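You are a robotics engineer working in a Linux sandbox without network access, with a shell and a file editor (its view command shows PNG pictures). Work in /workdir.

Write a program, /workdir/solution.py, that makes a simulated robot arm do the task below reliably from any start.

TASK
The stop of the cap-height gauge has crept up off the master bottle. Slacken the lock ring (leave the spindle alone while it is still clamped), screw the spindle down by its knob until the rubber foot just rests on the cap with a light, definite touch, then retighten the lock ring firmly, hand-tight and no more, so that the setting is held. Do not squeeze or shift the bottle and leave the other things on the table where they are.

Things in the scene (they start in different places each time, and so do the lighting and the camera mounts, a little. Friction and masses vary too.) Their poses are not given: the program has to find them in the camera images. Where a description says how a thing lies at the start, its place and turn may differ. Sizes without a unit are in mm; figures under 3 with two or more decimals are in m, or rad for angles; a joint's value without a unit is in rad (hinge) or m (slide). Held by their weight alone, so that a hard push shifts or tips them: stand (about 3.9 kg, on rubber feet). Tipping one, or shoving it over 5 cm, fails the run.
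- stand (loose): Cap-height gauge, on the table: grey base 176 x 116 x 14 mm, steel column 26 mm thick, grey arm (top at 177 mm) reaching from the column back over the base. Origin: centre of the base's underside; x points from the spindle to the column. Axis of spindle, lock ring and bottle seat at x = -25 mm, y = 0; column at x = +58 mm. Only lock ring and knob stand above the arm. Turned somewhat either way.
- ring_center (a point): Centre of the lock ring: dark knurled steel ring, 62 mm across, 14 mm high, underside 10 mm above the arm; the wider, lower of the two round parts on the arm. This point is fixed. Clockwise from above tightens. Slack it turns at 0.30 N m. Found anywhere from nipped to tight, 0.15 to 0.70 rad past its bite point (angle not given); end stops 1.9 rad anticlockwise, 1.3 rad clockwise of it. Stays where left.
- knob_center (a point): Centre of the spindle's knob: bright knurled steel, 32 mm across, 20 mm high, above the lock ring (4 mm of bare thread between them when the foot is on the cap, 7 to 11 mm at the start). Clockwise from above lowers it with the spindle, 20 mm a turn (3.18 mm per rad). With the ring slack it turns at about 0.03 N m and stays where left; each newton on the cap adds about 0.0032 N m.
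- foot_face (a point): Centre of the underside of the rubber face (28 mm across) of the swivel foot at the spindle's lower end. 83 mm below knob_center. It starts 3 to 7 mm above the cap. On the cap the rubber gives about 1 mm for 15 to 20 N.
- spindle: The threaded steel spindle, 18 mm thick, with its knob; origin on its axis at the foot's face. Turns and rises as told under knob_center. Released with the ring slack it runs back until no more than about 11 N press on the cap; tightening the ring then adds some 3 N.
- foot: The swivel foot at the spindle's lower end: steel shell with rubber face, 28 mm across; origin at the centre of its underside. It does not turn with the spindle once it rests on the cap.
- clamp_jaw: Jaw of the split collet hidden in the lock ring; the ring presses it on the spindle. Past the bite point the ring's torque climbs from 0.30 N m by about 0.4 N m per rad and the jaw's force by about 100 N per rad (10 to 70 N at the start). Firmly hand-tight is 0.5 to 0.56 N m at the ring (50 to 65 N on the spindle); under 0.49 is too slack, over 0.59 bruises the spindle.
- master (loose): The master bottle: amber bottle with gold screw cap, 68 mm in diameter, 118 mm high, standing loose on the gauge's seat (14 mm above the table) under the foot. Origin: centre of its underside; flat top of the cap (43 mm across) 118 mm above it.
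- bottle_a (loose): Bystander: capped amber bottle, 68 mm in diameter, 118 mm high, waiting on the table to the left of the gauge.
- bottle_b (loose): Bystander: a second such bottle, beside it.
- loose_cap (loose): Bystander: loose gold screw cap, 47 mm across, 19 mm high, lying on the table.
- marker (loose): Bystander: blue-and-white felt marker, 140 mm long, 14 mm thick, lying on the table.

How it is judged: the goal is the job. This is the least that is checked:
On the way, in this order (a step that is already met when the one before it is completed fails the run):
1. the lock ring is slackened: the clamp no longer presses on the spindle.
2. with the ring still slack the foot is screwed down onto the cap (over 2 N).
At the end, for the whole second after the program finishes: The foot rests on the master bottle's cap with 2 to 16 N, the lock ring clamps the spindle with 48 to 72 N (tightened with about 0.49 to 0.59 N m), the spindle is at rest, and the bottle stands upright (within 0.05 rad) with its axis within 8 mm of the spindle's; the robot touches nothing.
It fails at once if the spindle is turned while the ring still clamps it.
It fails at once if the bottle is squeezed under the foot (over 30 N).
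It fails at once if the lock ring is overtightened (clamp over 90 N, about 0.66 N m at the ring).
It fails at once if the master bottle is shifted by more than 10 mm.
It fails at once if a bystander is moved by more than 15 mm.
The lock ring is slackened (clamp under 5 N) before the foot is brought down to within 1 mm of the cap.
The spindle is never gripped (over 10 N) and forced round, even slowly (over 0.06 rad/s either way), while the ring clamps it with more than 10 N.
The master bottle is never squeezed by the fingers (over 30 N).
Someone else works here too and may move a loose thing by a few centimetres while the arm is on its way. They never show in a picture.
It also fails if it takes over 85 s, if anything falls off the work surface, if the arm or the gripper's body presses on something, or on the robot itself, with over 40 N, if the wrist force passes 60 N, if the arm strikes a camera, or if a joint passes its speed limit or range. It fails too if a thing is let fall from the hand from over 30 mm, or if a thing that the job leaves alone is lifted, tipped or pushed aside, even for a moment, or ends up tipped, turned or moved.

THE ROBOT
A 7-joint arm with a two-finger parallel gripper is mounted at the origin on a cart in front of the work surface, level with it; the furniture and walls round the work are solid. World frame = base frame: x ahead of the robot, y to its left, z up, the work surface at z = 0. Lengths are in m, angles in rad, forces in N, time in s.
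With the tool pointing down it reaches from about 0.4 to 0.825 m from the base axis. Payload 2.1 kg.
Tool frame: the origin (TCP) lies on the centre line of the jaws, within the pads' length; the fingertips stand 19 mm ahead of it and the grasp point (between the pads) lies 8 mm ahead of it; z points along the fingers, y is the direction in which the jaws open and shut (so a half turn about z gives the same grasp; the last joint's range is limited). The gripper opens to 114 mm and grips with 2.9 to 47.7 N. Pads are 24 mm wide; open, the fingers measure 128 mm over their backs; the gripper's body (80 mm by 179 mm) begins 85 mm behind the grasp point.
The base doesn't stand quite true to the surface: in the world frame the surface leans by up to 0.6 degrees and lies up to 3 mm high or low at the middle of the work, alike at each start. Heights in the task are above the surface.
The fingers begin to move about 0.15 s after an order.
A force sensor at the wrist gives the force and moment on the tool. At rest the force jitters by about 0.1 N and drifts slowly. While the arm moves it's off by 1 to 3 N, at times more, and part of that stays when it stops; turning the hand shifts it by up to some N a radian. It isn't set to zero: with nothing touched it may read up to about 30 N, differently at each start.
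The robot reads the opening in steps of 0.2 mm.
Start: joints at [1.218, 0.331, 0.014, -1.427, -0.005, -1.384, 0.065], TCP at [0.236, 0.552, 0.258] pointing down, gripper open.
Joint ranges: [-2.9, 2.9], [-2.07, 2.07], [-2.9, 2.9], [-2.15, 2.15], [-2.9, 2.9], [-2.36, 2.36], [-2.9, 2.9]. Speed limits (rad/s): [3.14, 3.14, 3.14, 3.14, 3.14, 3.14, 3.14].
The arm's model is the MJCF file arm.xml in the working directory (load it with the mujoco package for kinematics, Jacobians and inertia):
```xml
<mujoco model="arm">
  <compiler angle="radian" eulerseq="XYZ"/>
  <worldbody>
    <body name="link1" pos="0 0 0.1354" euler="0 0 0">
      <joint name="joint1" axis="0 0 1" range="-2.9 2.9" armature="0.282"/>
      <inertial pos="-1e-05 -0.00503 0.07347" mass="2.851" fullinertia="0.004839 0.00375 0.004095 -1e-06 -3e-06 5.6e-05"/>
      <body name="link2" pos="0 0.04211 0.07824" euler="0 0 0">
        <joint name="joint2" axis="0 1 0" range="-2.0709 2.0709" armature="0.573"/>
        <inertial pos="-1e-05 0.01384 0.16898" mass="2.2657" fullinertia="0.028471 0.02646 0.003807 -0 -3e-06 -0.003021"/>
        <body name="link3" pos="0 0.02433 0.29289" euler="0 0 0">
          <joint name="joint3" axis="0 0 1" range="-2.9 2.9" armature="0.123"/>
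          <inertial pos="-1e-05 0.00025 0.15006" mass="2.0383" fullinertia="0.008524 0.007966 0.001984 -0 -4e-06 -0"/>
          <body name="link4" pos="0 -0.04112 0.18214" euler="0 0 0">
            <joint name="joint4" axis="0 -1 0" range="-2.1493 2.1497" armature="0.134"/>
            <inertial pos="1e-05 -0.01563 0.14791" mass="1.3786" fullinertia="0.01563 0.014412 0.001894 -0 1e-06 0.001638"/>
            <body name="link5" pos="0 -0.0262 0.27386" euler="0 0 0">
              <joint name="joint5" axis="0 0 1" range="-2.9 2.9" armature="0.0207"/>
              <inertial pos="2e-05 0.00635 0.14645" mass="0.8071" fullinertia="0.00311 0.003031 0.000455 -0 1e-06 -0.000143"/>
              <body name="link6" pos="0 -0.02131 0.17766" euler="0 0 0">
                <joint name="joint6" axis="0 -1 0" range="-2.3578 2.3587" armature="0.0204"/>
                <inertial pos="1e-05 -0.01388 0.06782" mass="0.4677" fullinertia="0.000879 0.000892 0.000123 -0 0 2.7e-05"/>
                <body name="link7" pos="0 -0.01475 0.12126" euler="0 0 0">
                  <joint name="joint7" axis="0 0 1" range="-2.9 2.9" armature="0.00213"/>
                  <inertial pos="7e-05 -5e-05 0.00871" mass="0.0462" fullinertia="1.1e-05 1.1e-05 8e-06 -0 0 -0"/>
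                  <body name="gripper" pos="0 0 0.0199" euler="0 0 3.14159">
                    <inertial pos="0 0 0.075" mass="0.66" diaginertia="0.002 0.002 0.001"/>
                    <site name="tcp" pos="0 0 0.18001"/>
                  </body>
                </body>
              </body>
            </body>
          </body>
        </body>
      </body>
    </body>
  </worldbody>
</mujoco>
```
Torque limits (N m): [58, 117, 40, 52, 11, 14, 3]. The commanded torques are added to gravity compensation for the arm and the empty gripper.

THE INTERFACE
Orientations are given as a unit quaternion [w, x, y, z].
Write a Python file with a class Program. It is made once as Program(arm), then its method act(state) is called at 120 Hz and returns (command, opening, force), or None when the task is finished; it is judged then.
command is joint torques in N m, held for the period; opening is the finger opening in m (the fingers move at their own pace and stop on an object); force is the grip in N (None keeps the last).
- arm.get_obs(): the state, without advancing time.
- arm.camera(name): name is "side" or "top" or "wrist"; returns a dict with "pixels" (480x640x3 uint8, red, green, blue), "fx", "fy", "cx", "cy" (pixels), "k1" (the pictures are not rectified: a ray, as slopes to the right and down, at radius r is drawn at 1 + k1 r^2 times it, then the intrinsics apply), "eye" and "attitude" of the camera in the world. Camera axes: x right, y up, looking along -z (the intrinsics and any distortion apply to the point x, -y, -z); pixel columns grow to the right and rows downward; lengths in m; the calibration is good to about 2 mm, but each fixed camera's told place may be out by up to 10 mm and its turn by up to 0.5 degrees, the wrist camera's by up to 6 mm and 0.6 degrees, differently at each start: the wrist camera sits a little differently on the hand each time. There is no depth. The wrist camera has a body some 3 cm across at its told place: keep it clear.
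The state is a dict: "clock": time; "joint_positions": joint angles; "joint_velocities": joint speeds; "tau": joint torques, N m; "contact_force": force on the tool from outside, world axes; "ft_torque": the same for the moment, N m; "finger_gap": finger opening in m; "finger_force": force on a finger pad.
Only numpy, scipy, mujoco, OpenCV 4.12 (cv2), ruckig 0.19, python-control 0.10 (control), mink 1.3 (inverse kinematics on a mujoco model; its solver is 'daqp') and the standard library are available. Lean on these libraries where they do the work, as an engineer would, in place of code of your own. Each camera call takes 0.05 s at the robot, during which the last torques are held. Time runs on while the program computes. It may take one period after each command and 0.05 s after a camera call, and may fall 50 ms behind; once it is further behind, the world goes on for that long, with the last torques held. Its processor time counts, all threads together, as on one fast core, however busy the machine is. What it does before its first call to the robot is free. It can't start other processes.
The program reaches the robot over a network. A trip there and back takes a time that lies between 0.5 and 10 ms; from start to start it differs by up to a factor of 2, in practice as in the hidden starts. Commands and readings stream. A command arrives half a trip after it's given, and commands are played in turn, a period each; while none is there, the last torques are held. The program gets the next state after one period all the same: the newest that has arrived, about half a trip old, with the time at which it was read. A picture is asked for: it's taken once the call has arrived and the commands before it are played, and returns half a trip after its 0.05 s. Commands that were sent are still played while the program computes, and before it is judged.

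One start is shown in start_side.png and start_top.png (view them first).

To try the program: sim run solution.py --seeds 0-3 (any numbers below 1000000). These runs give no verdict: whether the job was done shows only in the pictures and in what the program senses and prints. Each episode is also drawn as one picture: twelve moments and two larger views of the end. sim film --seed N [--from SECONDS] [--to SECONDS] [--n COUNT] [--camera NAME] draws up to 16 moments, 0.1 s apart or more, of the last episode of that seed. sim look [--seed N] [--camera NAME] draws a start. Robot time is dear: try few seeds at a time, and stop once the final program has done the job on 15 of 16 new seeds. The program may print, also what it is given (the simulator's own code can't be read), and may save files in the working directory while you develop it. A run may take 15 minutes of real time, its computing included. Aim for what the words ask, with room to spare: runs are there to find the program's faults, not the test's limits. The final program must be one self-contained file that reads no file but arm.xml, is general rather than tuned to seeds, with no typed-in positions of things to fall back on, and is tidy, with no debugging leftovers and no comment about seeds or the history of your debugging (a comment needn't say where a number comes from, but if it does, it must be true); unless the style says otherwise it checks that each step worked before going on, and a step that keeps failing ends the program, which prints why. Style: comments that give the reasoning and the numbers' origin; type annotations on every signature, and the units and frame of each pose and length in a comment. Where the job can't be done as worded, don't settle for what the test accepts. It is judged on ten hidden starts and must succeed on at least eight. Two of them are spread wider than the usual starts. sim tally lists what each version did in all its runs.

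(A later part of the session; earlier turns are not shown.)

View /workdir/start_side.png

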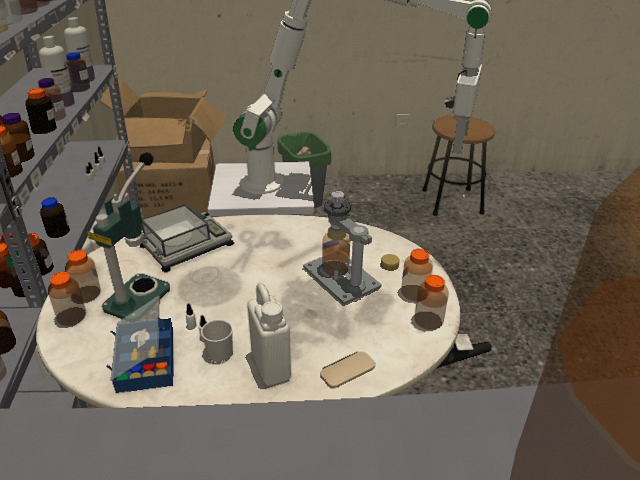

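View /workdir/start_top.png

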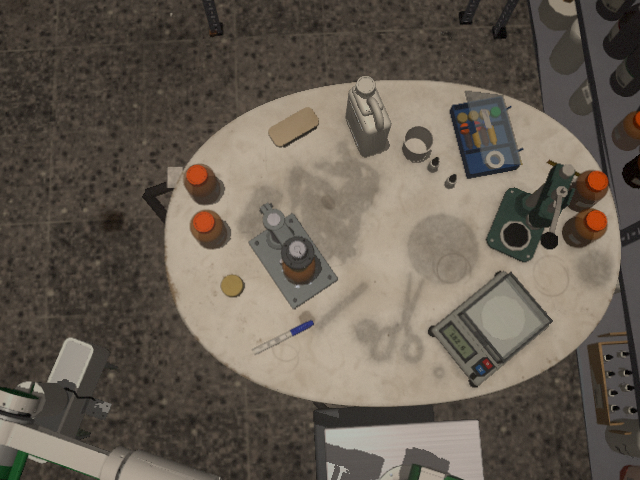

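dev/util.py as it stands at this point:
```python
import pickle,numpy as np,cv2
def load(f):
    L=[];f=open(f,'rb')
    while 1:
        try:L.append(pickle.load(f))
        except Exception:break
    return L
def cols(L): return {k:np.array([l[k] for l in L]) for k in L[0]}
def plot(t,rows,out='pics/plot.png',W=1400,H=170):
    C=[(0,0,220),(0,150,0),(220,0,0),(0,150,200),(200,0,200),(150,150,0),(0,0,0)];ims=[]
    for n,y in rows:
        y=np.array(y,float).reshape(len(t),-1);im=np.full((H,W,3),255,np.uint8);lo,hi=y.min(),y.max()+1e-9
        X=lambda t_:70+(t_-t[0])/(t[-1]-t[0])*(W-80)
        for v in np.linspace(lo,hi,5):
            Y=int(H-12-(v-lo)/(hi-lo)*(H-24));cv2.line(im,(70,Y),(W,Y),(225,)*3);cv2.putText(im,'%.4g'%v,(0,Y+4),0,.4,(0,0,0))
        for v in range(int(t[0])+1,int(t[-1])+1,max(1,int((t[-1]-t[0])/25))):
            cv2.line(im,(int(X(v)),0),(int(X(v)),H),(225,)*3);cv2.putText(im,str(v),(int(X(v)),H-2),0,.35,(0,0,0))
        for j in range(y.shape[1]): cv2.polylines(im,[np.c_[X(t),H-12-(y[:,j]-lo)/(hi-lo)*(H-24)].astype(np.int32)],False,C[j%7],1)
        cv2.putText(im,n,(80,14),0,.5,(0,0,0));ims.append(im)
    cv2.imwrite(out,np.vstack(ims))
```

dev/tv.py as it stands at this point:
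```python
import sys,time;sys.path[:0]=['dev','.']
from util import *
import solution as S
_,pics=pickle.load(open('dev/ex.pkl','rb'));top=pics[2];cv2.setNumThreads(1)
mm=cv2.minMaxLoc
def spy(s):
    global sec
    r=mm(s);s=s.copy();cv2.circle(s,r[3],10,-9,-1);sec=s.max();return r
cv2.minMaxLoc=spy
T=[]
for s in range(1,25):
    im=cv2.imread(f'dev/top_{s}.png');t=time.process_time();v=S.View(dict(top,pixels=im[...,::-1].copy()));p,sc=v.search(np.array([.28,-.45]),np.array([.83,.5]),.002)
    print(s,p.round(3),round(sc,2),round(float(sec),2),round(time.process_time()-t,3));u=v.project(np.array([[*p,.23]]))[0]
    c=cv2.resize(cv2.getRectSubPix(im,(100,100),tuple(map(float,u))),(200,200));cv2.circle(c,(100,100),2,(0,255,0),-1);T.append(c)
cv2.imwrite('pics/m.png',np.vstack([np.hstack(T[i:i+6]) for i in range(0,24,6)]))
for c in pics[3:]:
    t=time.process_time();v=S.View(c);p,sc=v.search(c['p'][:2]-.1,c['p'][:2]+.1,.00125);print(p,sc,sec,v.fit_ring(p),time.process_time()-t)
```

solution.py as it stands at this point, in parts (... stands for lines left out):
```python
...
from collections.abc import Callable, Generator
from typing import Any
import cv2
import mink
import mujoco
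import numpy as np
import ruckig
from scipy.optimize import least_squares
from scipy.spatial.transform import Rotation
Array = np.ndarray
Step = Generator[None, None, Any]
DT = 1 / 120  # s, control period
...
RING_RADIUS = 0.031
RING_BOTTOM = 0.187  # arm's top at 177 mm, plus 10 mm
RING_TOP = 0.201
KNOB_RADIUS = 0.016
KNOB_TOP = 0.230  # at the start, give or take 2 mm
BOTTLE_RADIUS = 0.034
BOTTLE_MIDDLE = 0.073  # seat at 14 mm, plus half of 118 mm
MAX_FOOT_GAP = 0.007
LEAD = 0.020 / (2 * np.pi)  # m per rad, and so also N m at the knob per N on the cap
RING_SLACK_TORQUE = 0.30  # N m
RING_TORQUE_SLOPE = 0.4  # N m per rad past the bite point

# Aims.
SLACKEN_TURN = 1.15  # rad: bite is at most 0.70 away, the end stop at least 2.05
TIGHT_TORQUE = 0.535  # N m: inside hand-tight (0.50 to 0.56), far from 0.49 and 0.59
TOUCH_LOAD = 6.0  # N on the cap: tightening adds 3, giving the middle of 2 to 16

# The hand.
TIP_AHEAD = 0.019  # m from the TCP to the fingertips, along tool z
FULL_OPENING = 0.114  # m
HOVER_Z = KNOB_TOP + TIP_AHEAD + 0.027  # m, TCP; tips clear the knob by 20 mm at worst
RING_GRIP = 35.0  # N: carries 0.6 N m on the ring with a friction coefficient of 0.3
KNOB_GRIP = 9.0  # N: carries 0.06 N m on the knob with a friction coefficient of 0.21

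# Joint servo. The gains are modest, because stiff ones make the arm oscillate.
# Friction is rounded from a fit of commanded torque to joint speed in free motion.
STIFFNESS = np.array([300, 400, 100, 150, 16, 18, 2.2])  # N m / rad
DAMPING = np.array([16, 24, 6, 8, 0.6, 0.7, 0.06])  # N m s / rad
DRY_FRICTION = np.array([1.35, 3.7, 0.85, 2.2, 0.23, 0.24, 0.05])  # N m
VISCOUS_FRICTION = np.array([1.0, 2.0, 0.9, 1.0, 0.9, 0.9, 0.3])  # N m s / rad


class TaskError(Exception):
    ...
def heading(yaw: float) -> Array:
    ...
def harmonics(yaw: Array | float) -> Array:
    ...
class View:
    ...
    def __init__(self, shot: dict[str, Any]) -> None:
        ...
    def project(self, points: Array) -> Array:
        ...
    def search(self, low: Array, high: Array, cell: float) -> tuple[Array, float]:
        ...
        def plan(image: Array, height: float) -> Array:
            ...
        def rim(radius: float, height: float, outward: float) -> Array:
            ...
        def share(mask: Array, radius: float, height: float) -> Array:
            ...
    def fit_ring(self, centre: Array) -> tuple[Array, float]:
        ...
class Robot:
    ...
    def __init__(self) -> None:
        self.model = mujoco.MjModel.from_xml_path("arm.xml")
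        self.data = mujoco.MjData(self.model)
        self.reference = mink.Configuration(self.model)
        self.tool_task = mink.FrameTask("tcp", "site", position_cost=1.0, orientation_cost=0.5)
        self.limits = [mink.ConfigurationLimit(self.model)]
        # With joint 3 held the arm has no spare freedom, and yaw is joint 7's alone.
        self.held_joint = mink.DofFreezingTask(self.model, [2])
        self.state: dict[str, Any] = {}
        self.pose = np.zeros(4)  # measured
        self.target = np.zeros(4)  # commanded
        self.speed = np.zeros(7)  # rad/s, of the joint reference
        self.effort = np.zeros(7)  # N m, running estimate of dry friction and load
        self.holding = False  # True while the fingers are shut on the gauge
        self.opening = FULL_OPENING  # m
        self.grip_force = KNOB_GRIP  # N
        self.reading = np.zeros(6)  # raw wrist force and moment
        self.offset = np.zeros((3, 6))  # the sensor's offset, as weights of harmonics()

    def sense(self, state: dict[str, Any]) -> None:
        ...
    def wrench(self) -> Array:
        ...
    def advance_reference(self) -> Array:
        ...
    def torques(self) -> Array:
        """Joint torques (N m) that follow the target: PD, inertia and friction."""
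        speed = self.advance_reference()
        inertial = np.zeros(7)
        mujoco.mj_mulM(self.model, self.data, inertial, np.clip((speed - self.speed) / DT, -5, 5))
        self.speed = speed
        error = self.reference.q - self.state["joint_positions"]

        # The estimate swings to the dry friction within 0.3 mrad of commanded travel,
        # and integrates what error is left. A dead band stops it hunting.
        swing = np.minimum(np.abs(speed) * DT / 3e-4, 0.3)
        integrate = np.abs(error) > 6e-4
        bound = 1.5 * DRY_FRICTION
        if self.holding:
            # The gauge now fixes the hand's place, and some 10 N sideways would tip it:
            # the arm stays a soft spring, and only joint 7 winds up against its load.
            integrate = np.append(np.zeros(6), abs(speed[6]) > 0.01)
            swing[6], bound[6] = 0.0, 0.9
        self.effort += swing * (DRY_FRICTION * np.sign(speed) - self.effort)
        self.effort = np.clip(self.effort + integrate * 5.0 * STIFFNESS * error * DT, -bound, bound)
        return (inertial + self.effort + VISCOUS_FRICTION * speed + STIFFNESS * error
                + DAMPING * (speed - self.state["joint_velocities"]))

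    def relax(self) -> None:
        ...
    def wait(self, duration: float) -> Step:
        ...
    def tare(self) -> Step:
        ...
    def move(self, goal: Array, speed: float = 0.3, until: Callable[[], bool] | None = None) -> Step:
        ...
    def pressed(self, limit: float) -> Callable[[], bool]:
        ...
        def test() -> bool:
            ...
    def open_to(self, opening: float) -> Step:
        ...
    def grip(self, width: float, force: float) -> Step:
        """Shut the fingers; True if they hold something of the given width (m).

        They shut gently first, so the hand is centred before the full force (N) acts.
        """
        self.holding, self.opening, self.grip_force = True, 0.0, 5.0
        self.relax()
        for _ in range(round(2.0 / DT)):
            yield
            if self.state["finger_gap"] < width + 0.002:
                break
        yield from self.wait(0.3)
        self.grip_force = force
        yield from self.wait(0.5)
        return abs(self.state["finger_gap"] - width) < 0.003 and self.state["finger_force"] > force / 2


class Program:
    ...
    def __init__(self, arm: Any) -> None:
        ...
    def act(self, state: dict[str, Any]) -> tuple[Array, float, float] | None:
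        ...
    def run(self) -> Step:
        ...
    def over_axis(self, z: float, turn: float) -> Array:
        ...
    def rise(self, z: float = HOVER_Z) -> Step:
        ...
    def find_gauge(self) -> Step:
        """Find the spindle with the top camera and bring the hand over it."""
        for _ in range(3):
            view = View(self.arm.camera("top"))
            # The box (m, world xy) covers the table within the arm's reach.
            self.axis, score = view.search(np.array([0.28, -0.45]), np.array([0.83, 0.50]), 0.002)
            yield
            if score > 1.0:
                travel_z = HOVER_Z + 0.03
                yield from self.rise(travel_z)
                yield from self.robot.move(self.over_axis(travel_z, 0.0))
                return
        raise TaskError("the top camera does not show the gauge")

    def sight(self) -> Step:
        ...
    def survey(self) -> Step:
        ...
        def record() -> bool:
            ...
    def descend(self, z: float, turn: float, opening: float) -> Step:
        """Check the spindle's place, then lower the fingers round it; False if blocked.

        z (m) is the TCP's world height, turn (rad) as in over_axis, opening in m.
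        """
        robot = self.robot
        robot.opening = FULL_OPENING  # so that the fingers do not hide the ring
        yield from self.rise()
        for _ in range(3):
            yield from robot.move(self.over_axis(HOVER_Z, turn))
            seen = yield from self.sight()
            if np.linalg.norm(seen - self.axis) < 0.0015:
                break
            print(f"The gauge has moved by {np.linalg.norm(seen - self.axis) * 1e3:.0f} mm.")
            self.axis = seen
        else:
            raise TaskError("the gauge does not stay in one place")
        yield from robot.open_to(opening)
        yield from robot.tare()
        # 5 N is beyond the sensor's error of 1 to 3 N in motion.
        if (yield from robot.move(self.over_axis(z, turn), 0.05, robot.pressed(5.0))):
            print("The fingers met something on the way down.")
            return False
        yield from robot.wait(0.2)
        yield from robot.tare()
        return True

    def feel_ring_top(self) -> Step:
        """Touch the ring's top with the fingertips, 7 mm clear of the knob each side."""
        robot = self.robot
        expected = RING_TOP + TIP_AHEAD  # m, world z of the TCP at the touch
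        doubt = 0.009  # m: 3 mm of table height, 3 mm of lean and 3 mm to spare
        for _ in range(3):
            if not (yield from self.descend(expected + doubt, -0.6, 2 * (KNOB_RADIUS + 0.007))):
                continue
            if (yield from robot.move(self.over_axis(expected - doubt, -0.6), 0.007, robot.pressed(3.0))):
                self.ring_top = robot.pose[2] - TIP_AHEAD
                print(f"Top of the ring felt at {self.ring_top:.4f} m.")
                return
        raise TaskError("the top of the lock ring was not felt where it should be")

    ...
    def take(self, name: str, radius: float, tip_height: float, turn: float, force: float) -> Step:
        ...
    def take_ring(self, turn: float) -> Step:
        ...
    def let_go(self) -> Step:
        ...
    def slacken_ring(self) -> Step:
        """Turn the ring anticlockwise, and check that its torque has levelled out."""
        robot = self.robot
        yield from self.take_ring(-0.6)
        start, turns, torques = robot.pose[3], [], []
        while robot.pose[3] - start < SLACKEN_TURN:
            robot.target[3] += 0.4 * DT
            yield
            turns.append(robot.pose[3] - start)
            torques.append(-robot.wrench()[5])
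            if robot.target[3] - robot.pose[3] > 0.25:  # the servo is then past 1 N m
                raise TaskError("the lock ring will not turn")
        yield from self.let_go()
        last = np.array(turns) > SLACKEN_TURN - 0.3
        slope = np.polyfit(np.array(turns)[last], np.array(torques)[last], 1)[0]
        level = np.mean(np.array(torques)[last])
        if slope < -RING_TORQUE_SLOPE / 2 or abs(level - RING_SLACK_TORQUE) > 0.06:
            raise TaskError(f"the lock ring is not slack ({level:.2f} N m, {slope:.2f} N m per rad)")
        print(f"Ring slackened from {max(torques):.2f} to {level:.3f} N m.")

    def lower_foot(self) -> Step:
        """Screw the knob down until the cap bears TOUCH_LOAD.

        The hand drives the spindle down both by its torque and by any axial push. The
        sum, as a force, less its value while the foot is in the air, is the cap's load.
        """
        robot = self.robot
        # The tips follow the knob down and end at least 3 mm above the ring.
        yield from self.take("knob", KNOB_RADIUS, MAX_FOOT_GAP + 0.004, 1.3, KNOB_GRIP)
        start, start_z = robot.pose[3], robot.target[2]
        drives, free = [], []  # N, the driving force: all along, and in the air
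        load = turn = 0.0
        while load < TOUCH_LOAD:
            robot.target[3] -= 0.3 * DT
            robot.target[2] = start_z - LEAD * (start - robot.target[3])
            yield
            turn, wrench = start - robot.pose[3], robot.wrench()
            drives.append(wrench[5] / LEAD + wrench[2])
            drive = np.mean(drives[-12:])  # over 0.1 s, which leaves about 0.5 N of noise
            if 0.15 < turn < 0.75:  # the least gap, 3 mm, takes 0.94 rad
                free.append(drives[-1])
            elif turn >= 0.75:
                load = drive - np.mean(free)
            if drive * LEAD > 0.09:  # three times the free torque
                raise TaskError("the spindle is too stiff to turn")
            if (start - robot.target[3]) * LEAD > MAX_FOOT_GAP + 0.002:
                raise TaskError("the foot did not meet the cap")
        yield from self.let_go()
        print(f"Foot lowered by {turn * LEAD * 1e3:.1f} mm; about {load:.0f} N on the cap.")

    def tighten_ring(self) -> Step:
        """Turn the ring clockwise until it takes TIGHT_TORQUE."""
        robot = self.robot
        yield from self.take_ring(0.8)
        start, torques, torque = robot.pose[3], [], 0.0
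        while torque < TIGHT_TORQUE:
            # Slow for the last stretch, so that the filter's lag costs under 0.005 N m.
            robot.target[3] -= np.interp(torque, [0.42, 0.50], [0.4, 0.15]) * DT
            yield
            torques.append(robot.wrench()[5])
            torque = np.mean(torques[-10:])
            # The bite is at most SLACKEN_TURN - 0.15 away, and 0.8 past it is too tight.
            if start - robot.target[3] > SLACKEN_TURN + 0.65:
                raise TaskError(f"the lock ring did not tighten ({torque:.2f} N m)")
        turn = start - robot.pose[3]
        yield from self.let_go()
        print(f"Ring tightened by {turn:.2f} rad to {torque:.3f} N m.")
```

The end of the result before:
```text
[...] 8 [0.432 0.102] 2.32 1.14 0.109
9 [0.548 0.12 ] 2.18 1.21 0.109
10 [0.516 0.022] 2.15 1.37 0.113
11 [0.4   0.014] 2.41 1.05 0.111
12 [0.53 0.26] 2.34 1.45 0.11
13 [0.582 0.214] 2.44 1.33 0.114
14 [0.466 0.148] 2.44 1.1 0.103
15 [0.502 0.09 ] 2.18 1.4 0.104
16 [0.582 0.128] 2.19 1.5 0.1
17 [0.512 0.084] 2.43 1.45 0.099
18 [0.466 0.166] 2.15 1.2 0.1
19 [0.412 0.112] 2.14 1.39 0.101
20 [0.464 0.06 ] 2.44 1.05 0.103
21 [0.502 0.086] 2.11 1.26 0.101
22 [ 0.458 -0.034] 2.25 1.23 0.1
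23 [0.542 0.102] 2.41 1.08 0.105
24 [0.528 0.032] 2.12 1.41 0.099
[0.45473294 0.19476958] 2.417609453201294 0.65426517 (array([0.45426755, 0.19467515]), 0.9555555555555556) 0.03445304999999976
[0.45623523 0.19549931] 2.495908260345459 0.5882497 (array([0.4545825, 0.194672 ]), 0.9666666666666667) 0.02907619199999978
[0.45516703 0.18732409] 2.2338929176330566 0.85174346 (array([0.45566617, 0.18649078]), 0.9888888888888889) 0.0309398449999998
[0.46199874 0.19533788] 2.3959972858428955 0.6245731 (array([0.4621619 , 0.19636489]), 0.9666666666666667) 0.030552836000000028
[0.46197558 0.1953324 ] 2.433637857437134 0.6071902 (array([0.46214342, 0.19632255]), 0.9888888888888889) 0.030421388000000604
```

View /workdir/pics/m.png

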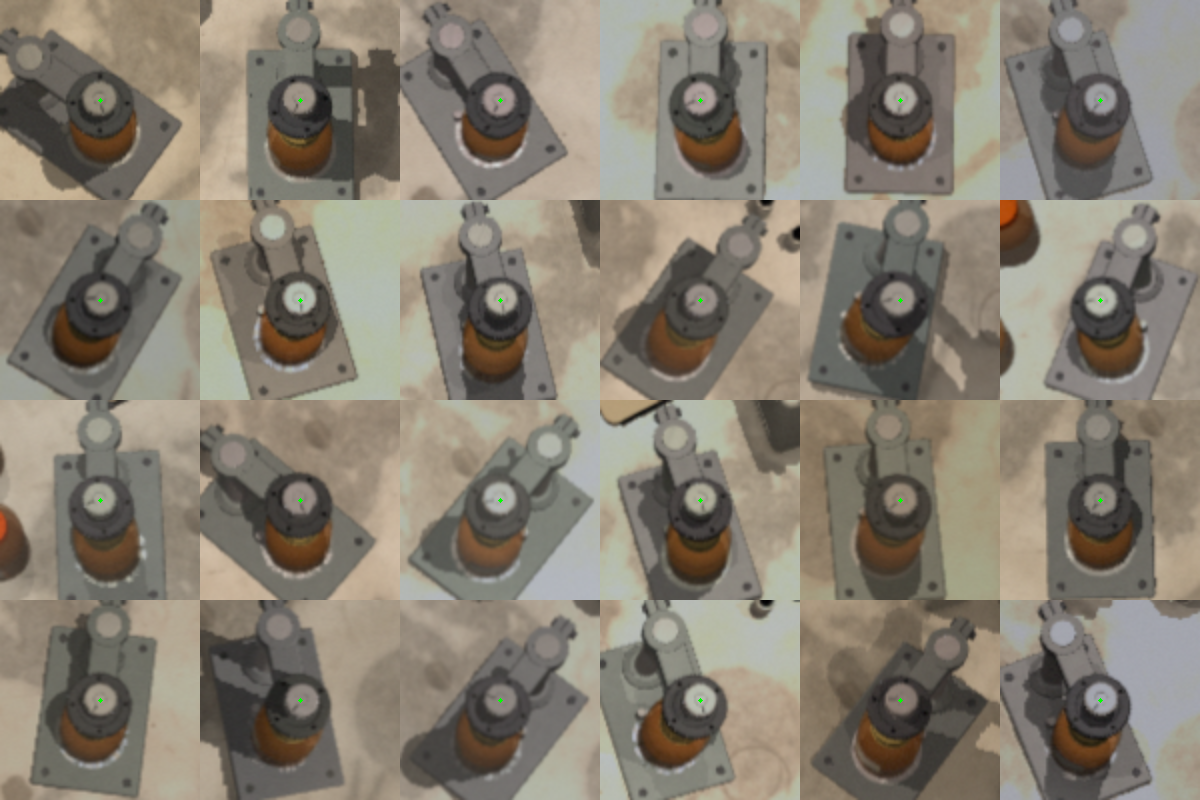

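```bash
cd /workdir && sed -i 's/if score > 1.0:/if score > 1.65:  # in trial pictures the gauge scored over 2.1, clutter under 1.6/' solution.py
cat > dev/tail.py <<'E'

import pickle,time
_P=Program
class Program(_P):
    def __init__(s,arm):
        s.L=[];s.pics=[];me=s
        class A:
            def camera(_,n):
                c=arm.camera(n);me.pics.append(dict(c,pose=me.robot.pose.copy()));return c
        super().__init__(A());s.name='dev/run_%d'%time.time();s.f=open(s.name+'.log','wb');print(s.name)
    def act(s,st):
        o=super().act(st);r=s.robot
        if o is None: pickle.dump(s.pics,open(s.name+'.pics','wb'));s.f.flush();return None
        pickle.dump(dict(st,cmd=o[0],pose=r.pose,target=r.target.copy(),w=r.wrench(),e=r.reference.q-st['joint_positions'],hold=r.holding),s.f);s.f.flush()
        return o
E
cat > dev/pl.py <<'E'
import sys,glob;sys.path.insert(0,'dev')
from util import *
import matplotlib; matplotlib.use('Agg'); import matplotlib.pyplot as P
f=sorted(glob.glob('dev/run_*.log'))[int(sys.argv[1])];D=cols(load(f));t=D['clock']
k=(t>float(sys.argv[2]))&(t<float(sys.argv[3])) if len(sys.argv)>2 else t>=0
R=[('perr mm',(D['target']-D['pose'])[:,:3]*1e3),('z',D['pose'][:,2]),('e',D['e'][:,:6]),('v7',D['joint_velocities'][:,6]),('F',D['w'][:,:3]),('T',D['w'][:,3:]),('cmd7',D['cmd'][:,6]),('gap,ff',np.c_[D['finger_gap']*1e3,D['finger_force']])]
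_,a=P.subplots(len(R),figsize=(18,16),sharex=True)
for x,(n,y) in zip(a,R): x.plot(t[k],y[k],lw=.8);x.set_ylabel(n);x.grid()
P.tight_layout();P.savefig('pics/plot.png',dpi=85)
E
cat solution.py dev/tail.py > dev/logged.py; sim run dev/logged.py --seeds 1; python dev/pl.py -1
```

View /workdir/pics/plot.png

```text
seed 1: ran (51.63 s)
  peaks (forces smoothed over 0.04 s; joint_speed as a share of its limit): {'wrist_N': 2.8, 'joint_speed': 0.55}
  printed:
    dev/run_1799216143
    Spindle at [0.4593 0.1912] m; the views agree to 0.1 mm.
    Top of the ring felt at 0.1996 m.
    Ring slackened from 0.32 to 0.311 N m.
    Foot lowered by 4.7 mm; about 6 N on the cap.
    Ring tightened by 1.78 rad to 0.536 N m.
seed 1 drawn, picture: /workdir/pics/film_3_1.png
1 run
```

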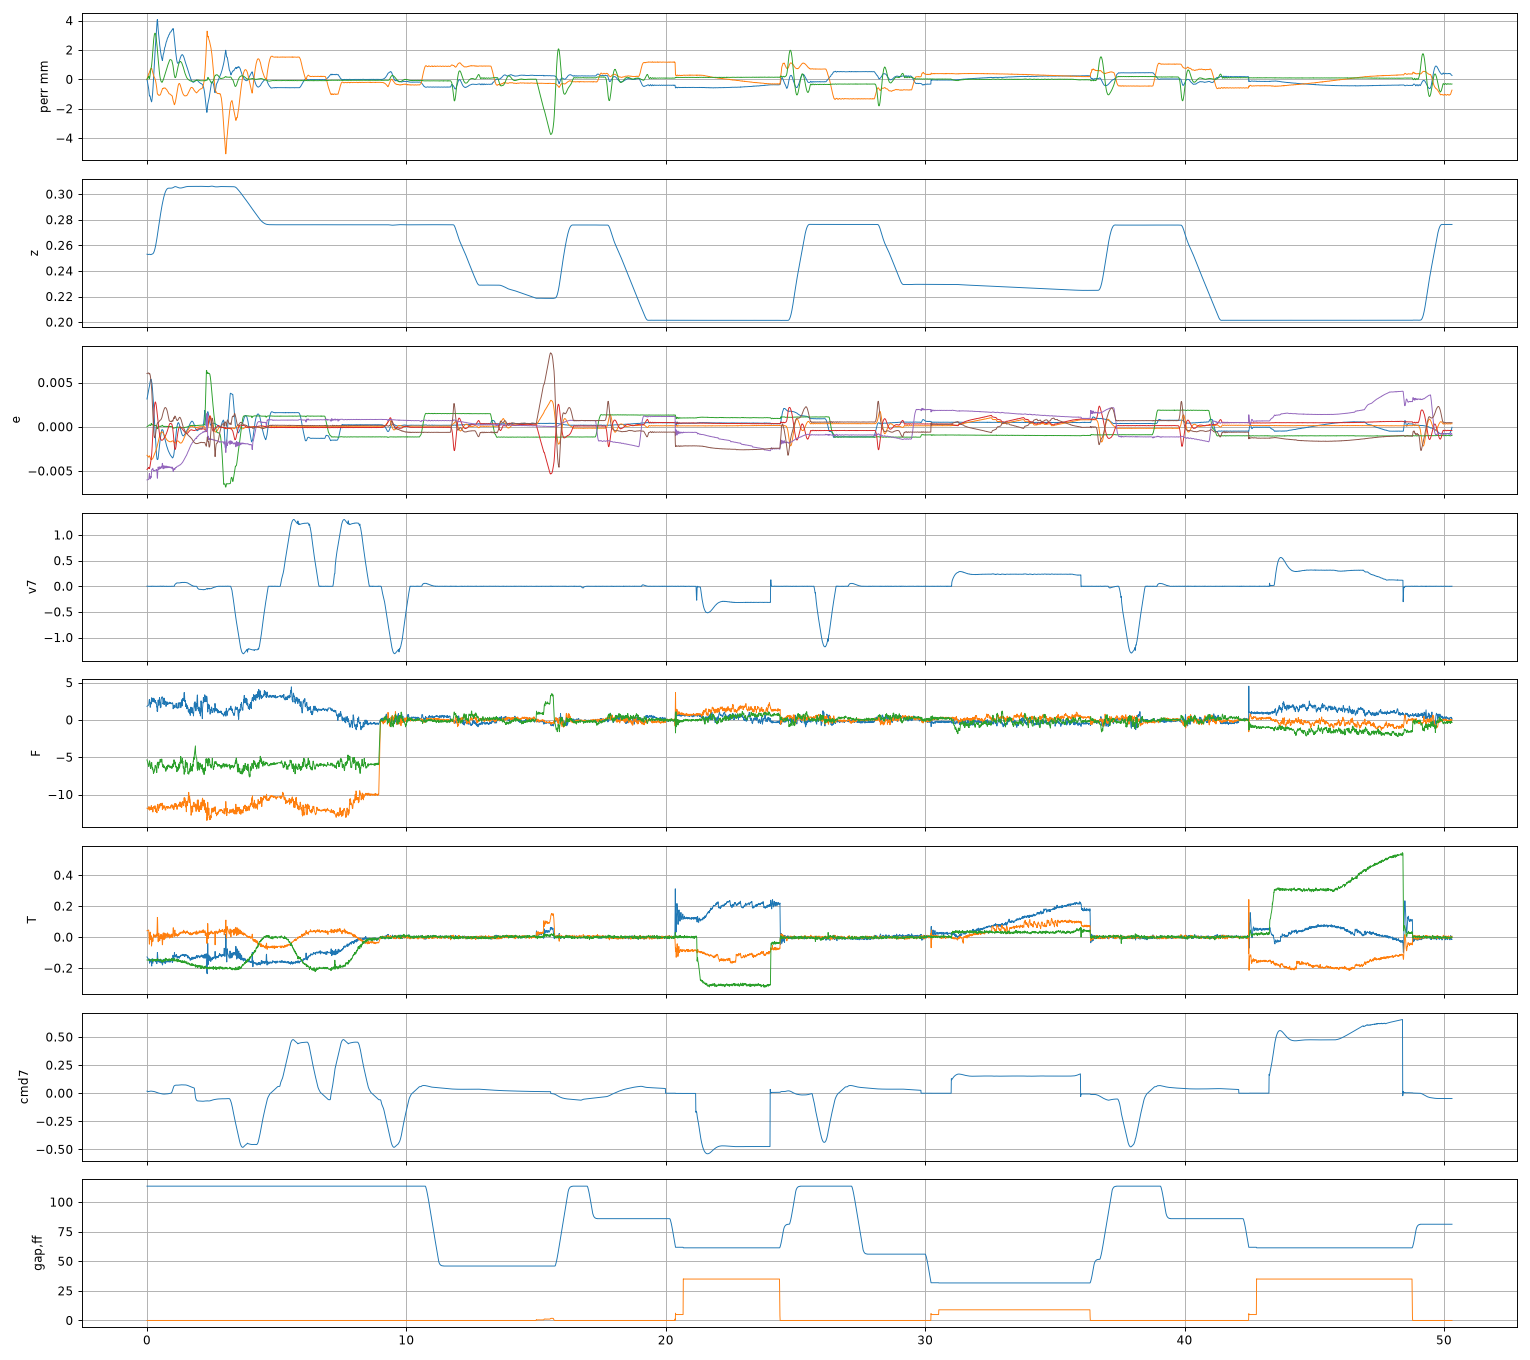

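```bash
cd /workdir && cat > dev/ta.py <<'E'
import sys,glob;sys.path[:0]=['dev','.']
from util import *
import solution as S
import matplotlib; matplotlib.use('Agg'); import matplotlib.pyplot as P
from scipy.ndimage import label,uniform_filter1d as U
F=sorted(glob.glob('dev/run_*.log'))[-int(sys.argv[1]):]
_,a=P.subplots(len(F),3,figsize=(18,4*len(F)),squeeze=False);rows=[]
for f,ax in zip(F,a):
    D=cols(load(f));l,n=label(D['hold'])
    for i in range(n):
        k=l==i+1;y=D['pose'][k,3];y=y-y[0];w=D['w'][k]
        if np.median(D['finger_gap'][k])<.04: ax[1].plot(-y,U(w[:,5],8)/S.LEAD,-y,U(w[:,2],8),-y,U(w[:,5]/S.LEAD+w[:,2],8),lw=.8)
        else: ax[0 if i==0 else 2].plot(y if i==0 else -y,np.abs(U(w[:,5],4)),lw=.8)
    for x in ax:x.grid()
    T=[]
    for c in pickle.load(open(f[:-3]+'pics','rb'))[-4:]:
        v=S.View(c);p,_=v.search(c['pose'][:2]-.1,c['pose'][:2]+.1,.00125);p,_=v.fit_ring(p)
        g=np.linspace(-.04,.04,300);X,Y=np.meshgrid(g,-g);T.append(cv2.remap(c['pixels'][...,::-1],v.project(np.dstack([X+p[0],Y+p[1],X*0+.201])),None,2))
    rows.append(np.hstack(T))
P.tight_layout();P.savefig('pics/plot.png',dpi=85);cv2.imwrite('pics/m.png',cv2.convertScaleAbs(np.vstack(rows),alpha=1.6))
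E
python dev/ta.py 1
```

View /workdir/pics/plot.png

View /workdir/pics/m.png

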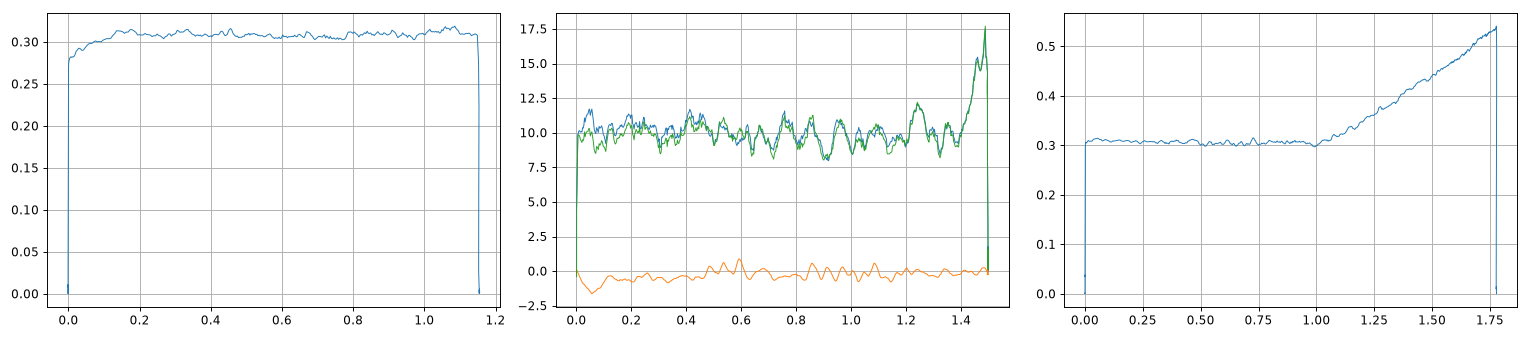

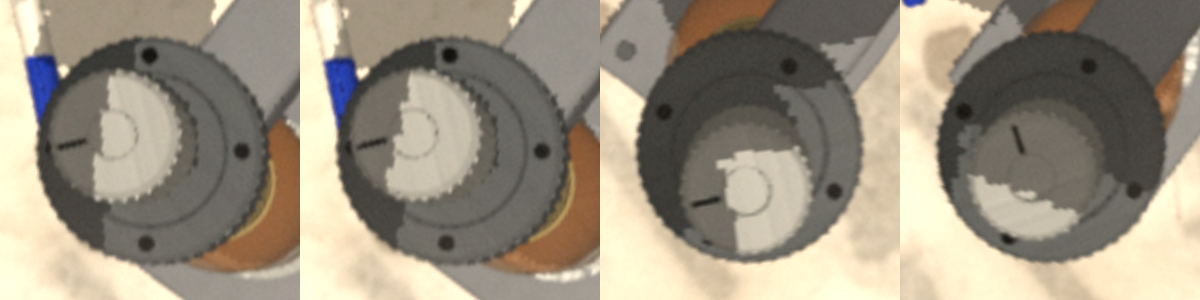

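```bash
cd /workdir && sed -i "s/if o is None: pickle/if o is None: s.arm.camera('wrist');pickle/" dev/tail.py && sed -i 's/SLACKEN_TURN + 0.65/SLACKEN_TURN + 0.95/' solution.py && cat solution.py dev/tail.py > dev/logged.py; sim run dev/logged.py --seeds 2-4; python dev/ta.py 3
```

View /workdir/pics/plot.png

View /workdir/pics/m.png

```text
seed 2: ran (52.26 s)
  peaks (forces smoothed over 0.04 s; joint_speed as a share of its limit): {'wrist_N': 2.47, 'joint_speed': 0.54}
  printed:
    dev/run_1799216491
    Spindle at [0.5571 0.1613] m; the views agree to 0.1 mm.
    Top of the ring felt at 0.1995 m.
    Ring slackened from 0.32 to 0.312 N m.
    Foot lowered by 5.8 mm; about 6 N on the cap.
    Ring tightened by 1.43 rad to 0.535 N m.
seed 3: ran (50.83 s)
  peaks (forces smoothed over 0.04 s; joint_speed as a share of its limit): {'wrist_N': 2.86, 'joint_speed': 0.54}
  printed:
    dev/run_1799216491
    Spindle at [0.4497 0.1124] m; the views agree to 0.1 mm.
    Top of the ring felt at 0.1993 m.
    Ring slackened from 0.32 to 0.311 N m.
    Foot lowered by 4.0 mm; about 6 N on the cap.
    Ring tightened by 1.73 rad to 0.535 N m.
seed 4: ran (49.2 s)
  peaks (forces smoothed over 0.04 s; joint_speed as a share of its limit): {'wrist_N': 2.53, 'joint_speed': 0.54}
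  printed:
    dev/run_1799216490
    Spindle at [0.5333 0.2166] m; the views agree to 0.0 mm.
    Top of the ring felt at 0.1997 m.
    Ring slackened from 0.32 to 0.310 N m.
    Foot lowered by 3.4 mm; about 6 N on the cap.
    Ring tightened by 1.48 rad to 0.535 N m.
seed 2 drawn, picture: /workdir/pics/film_6_2.png
seed 3 drawn, picture: /workdir/pics/film_6_3.png
seed 4 drawn, picture: /workdir/pics/film_6_4.png
3 run
```

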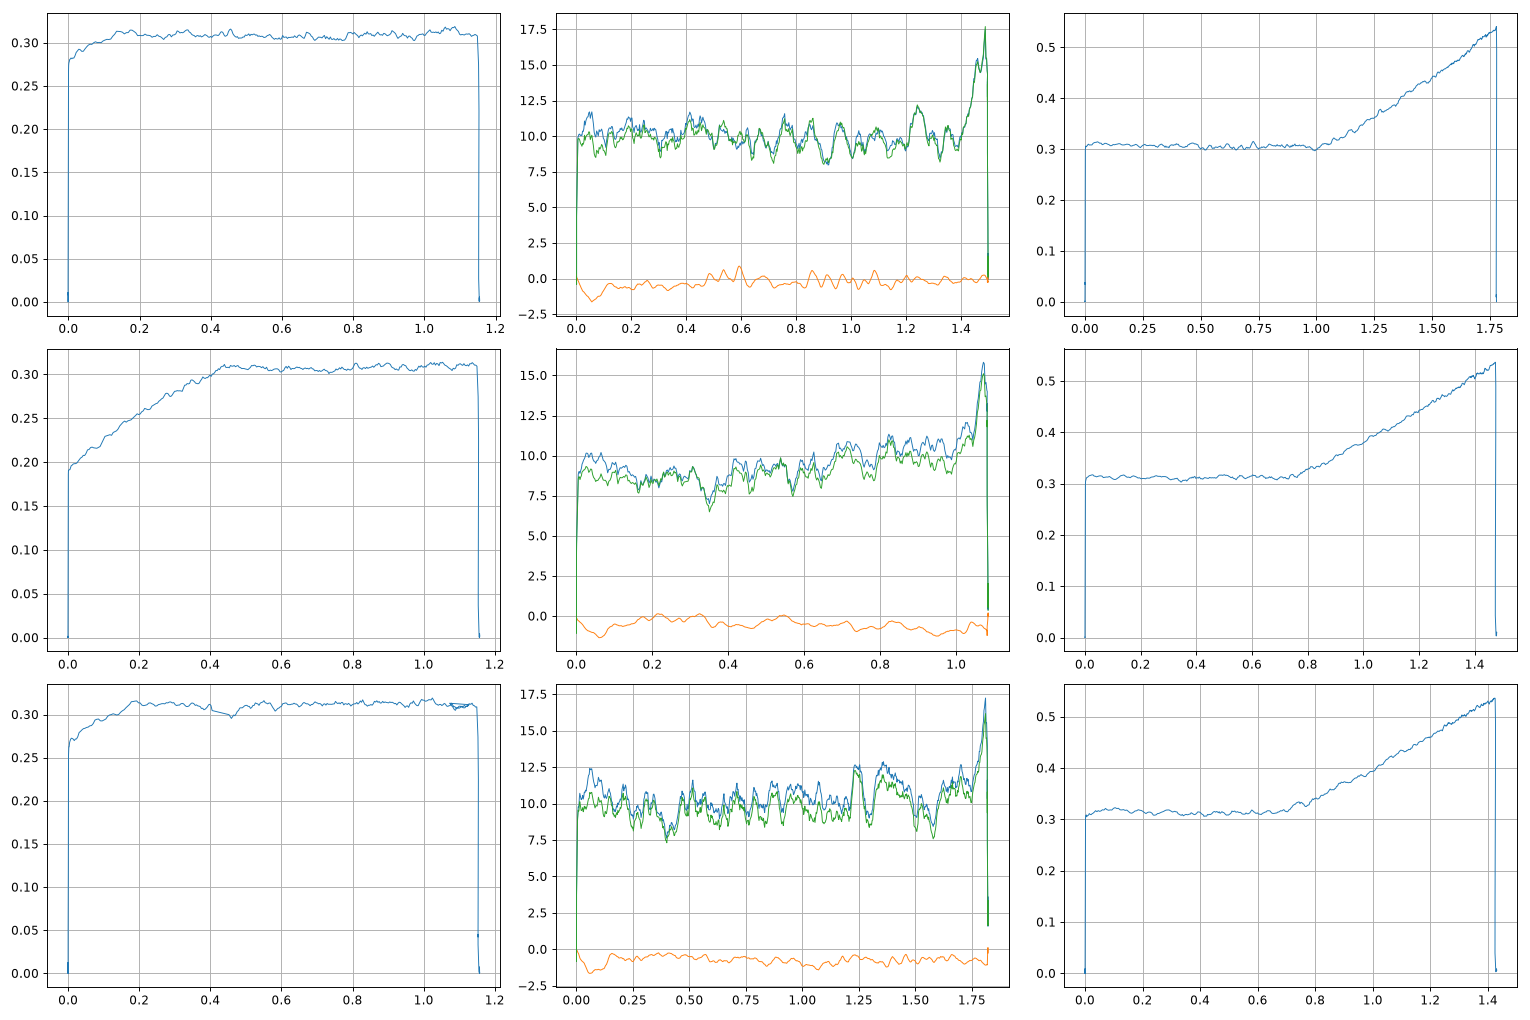

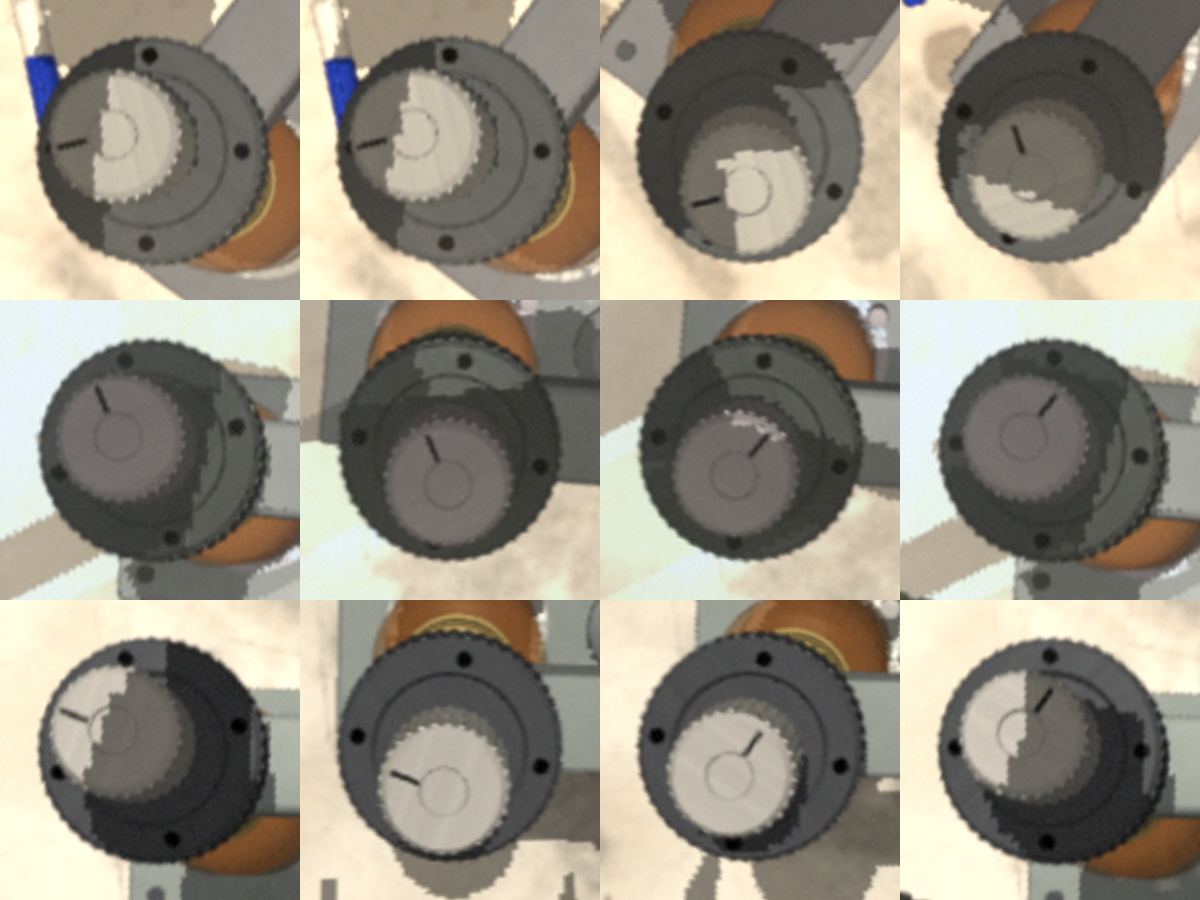

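```bash
cd /workdir && python - <<'E'
s=open('solution.py').read()
def R(a,b):
    global s
    assert s.count(a)==1,a
    s=s.replace(a,b)
R("""RING_TORQUE_SLOPE = 0.4  # N m per rad past the bite point
""","")
R("""TIGHT_TORQUE = 0.535  # N m: inside hand-tight (0.50 to 0.56), far from 0.49 and 0.59
TOUCH_LOAD = 6.0  # N on the cap: tightening adds 3, giving the middle of 2 to 16
""","""# Hand-tight is 0.50 to 0.56 N m. The torque was measured to climb by 0.3 N m per rad,
# so this is about 0.7 rad past the bite, as far as the ring is ever found tightened.
TIGHT_TORQUE = 0.52  # N m
TOUCH_LOAD = 7.0  # N on the cap: tightening adds 3, which ends near the middle of 2 to 16
MAX_SIDE_LOAD = 8.0  # N: about 10 N at the ring's height would tip the 3.9 kg gauge
""")
R("""# Joint servo. The gains are modest, because stiff ones make the arm oscillate.
# Friction is rounded from a fit of commanded torque to joint speed in free motion.""",
"""# Joint servo. The gains are modest, to stay calm despite the network's delay.
# Friction is set near a fit of commanded torque to joint speed in free motion.""")
R("""            # The gauge now fixes the hand's place, and some 10 N sideways would tip it:
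            # the arm stays a soft spring, and only joint 7 winds up against its load.""",
"""            # The gauge now fixes the hand's place and must not be pushed: the arm stays
            # a soft spring, and only joint 7 winds up against its load, to 0.9 N m.""")
R("""        return abs(self.state["finger_gap"] - width) < 0.003 and self.state["finger_force"] > force / 2
""","""        centred = np.linalg.norm(self.pose[:2] - self.target[:2]) < 0.005
        return (centred and abs(self.state["finger_gap"] - width) < 0.003
                and self.state["finger_force"] > force / 2)

    def twist(self, rate: float, lead: float = 0.0) -> Step:
        \"\"\"Turn the held part for one period; return the wrench.

        rate is in rad/s, anticlockwise from above; the hand rises by lead (m per rad).
        \"\"\"
        self.target[2:] += np.array([lead, 1.0]) * rate * DT
        yield
        wrench = self.wrench()
        self.side_load += (wrench[:2] - self.side_load) * DT / 0.2  # smoothed over 0.2 s
        if np.linalg.norm(self.side_load) > MAX_SIDE_LOAD:
            raise TaskError("turning pushes the gauge sideways")
        return wrench
""")
R("True if they hold something of the given width (m).","True if they squarely hold something of the given width (m).")
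R("""        self.offset = np.zeros((3, 6))""","""        self.side_load = np.zeros(2)  # N, world xy, while turning a part
        self.offset = np.zeros((3, 6))""")
R("""            if np.linalg.norm(seen - self.axis) < 0.0015:
                break
            print(f"The gauge has moved by {np.linalg.norm(seen - self.axis) * 1e3:.0f} mm.")
            self.axis = seen
""","""            shift, self.axis = np.linalg.norm(seen - self.axis), seen
            if shift < 0.002:
                break
            print(f"The gauge is {shift * 1e3:.0f} mm from where it was last seen.")
""")
R("""3 mm to spare
        for _""","""3 mm to spare
        pressed = robot.pressed(3.0)

        def touching() -> bool:
            # So light a force could be sensor error: the hand must be held back as well.
            return pressed() and robot.pose[2] - robot.target[2] > 0.001

        for _""")
R("0.007, robot.pressed(3.0))","0.007, touching)")
R('''        """Turn the ring anticlockwise, and check that its torque has levelled out."""''',
'''        """Turn the ring anticlockwise, and check that its torque has levelled out.

        While the jaw still presses, the torque changes by 0.3 to 0.4 N m per rad.
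        """''')
R("""            robot.target[3] += 0.4 * DT
            yield
""","""            wrench = yield from robot.twist(0.4)
""")
R("torques.append(-robot.wrench()[5])","torques.append(-wrench[5])")
R("if slope < -RING_TORQUE_SLOPE / 2 or","if abs(slope) > 0.15 or")
R("Ring slackened from {max(torques):.2f} to {level:.3f} N m.","Ring slack: it turns at {level:.3f} N m, changing by {slope:.2f} N m per rad.")
R("start, start_z = robot.pose[3], robot.target[2]","start = robot.pose[3]")
R("""            robot.target[3] -= 0.3 * DT
            robot.target[2] = start_z - LEAD * (start - robot.target[3])
            yield
            turn, wrench = start - robot.pose[3], robot.wrench()
""","""            wrench = yield from robot.twist(-0.22, LEAD)
            turn = start - robot.pose[3]
""")
R("np.mean(drives[-12:])  # over 0.1 s, which leaves about 0.5 N of noise","np.mean(drives[-15:])  # at this speed the filter lags by about 1 N")
R("""            robot.target[3] -= np.interp(torque, [0.42, 0.50], [0.4, 0.15]) * DT
            yield
            torques.append(robot.wrench()[5])
""","""            wrench = yield from robot.twist(-np.interp(TIGHT_TORQUE - torque, [0.03, 0.11], [0.15, 0.4]))
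            torques.append(wrench[5])
""")
R("and 0.8 past it is too tight.","and 1 rad past it is too tight.")
R("SLACKEN_TURN + 0.95","SLACKEN_TURN + 0.85")
open('solution.py','w').write(s)
E
rm dev/run_*; sed -i "s/'dev\/run_%d'%time.time()/'dev\/run_%d'%time.time_ns()/" dev/tail.py
cat solution.py dev/tail.py > dev/logged.py; cat dev/logged.py - > dev/shifted.py <<'E'
    def survey(s):
        print('top',s.axis);s.axis=s.axis+[.01,.05]
        yield from s.robot.move(s.over_axis(HOVER_Z,0))
        yield from super().survey()
        s.axis=s.axis+[-.025,-.045]
E
sim run dev/shifted.py --seeds 10-11; sim run dev/logged.py --seeds 13; python dev/ta.py 3
```

View /workdir/pics/plot.png

```text
seed 10: ran (55.4 s)
  peaks (forces smoothed over 0.04 s; joint_speed as a share of its limit): {'wrist_N': 2.95, 'joint_speed': 0.59}
  printed:
    dev/run_1799216638151166764
    top [ 0.534 -0.002]
    Spindle at [ 0.5379 -0.0067] m; the views agree to 0.1 mm.
    The gauge is 50 mm from where it was last seen.
    Top of the ring felt at 0.1989 m.
    Ring slack: it turns at 0.314 N m, changing by 0.02 N m per rad.
    Foot lowered by 5.2 mm; about 7 N on the cap.
    Ring tightened by 1.20 rad to 0.520 N m.
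seed 11: ran (52.38 s)
  peaks (forces smoothed over 0.04 s; joint_speed as a share of its limit): {'wrist_N': 2.97, 'joint_speed': 0.59}
  printed:
    dev/run_1799216638200045738
    top [0.434 0.014]
    Spindle at [0.4462 0.0139] m; the views agree to 0.0 mm.
    The gauge is 50 mm from where it was last seen.
    Top of the ring felt at 0.1990 m.
    Ring slack: it turns at 0.312 N m, changing by -0.01 N m per rad.
    Foot lowered by 3.2 mm; about 7 N on the cap.
    Ring tightened by 1.40 rad to 0.520 N m.
seed 10 drawn, picture: /workdir/pics/film_8_10.png
seed 11 drawn, picture: /workdir/pics/film_8_11.png
2 run
seed 13: ran (49.91 s)
  peaks (forces smoothed over 0.04 s; joint_speed as a share of its limit): {'wrist_N': 2.98, 'joint_speed': 0.54}
  printed:
    dev/run_1799216741968464208
    Spindle at [0.5923 0.2188] m; the views agree to 0.1 mm.
    Top of the ring felt at 0.1997 m.
    Ring slack: it turns at 0.308 N m, changing by 0.01 N m per rad.
    Foot lowered by 3.3 mm; about 7 N on the cap.
    Ring tightened by 1.21 rad to 0.520 N m.
seed 13 drawn, picture: /workdir/pics/film_9_13.png
1 run
```

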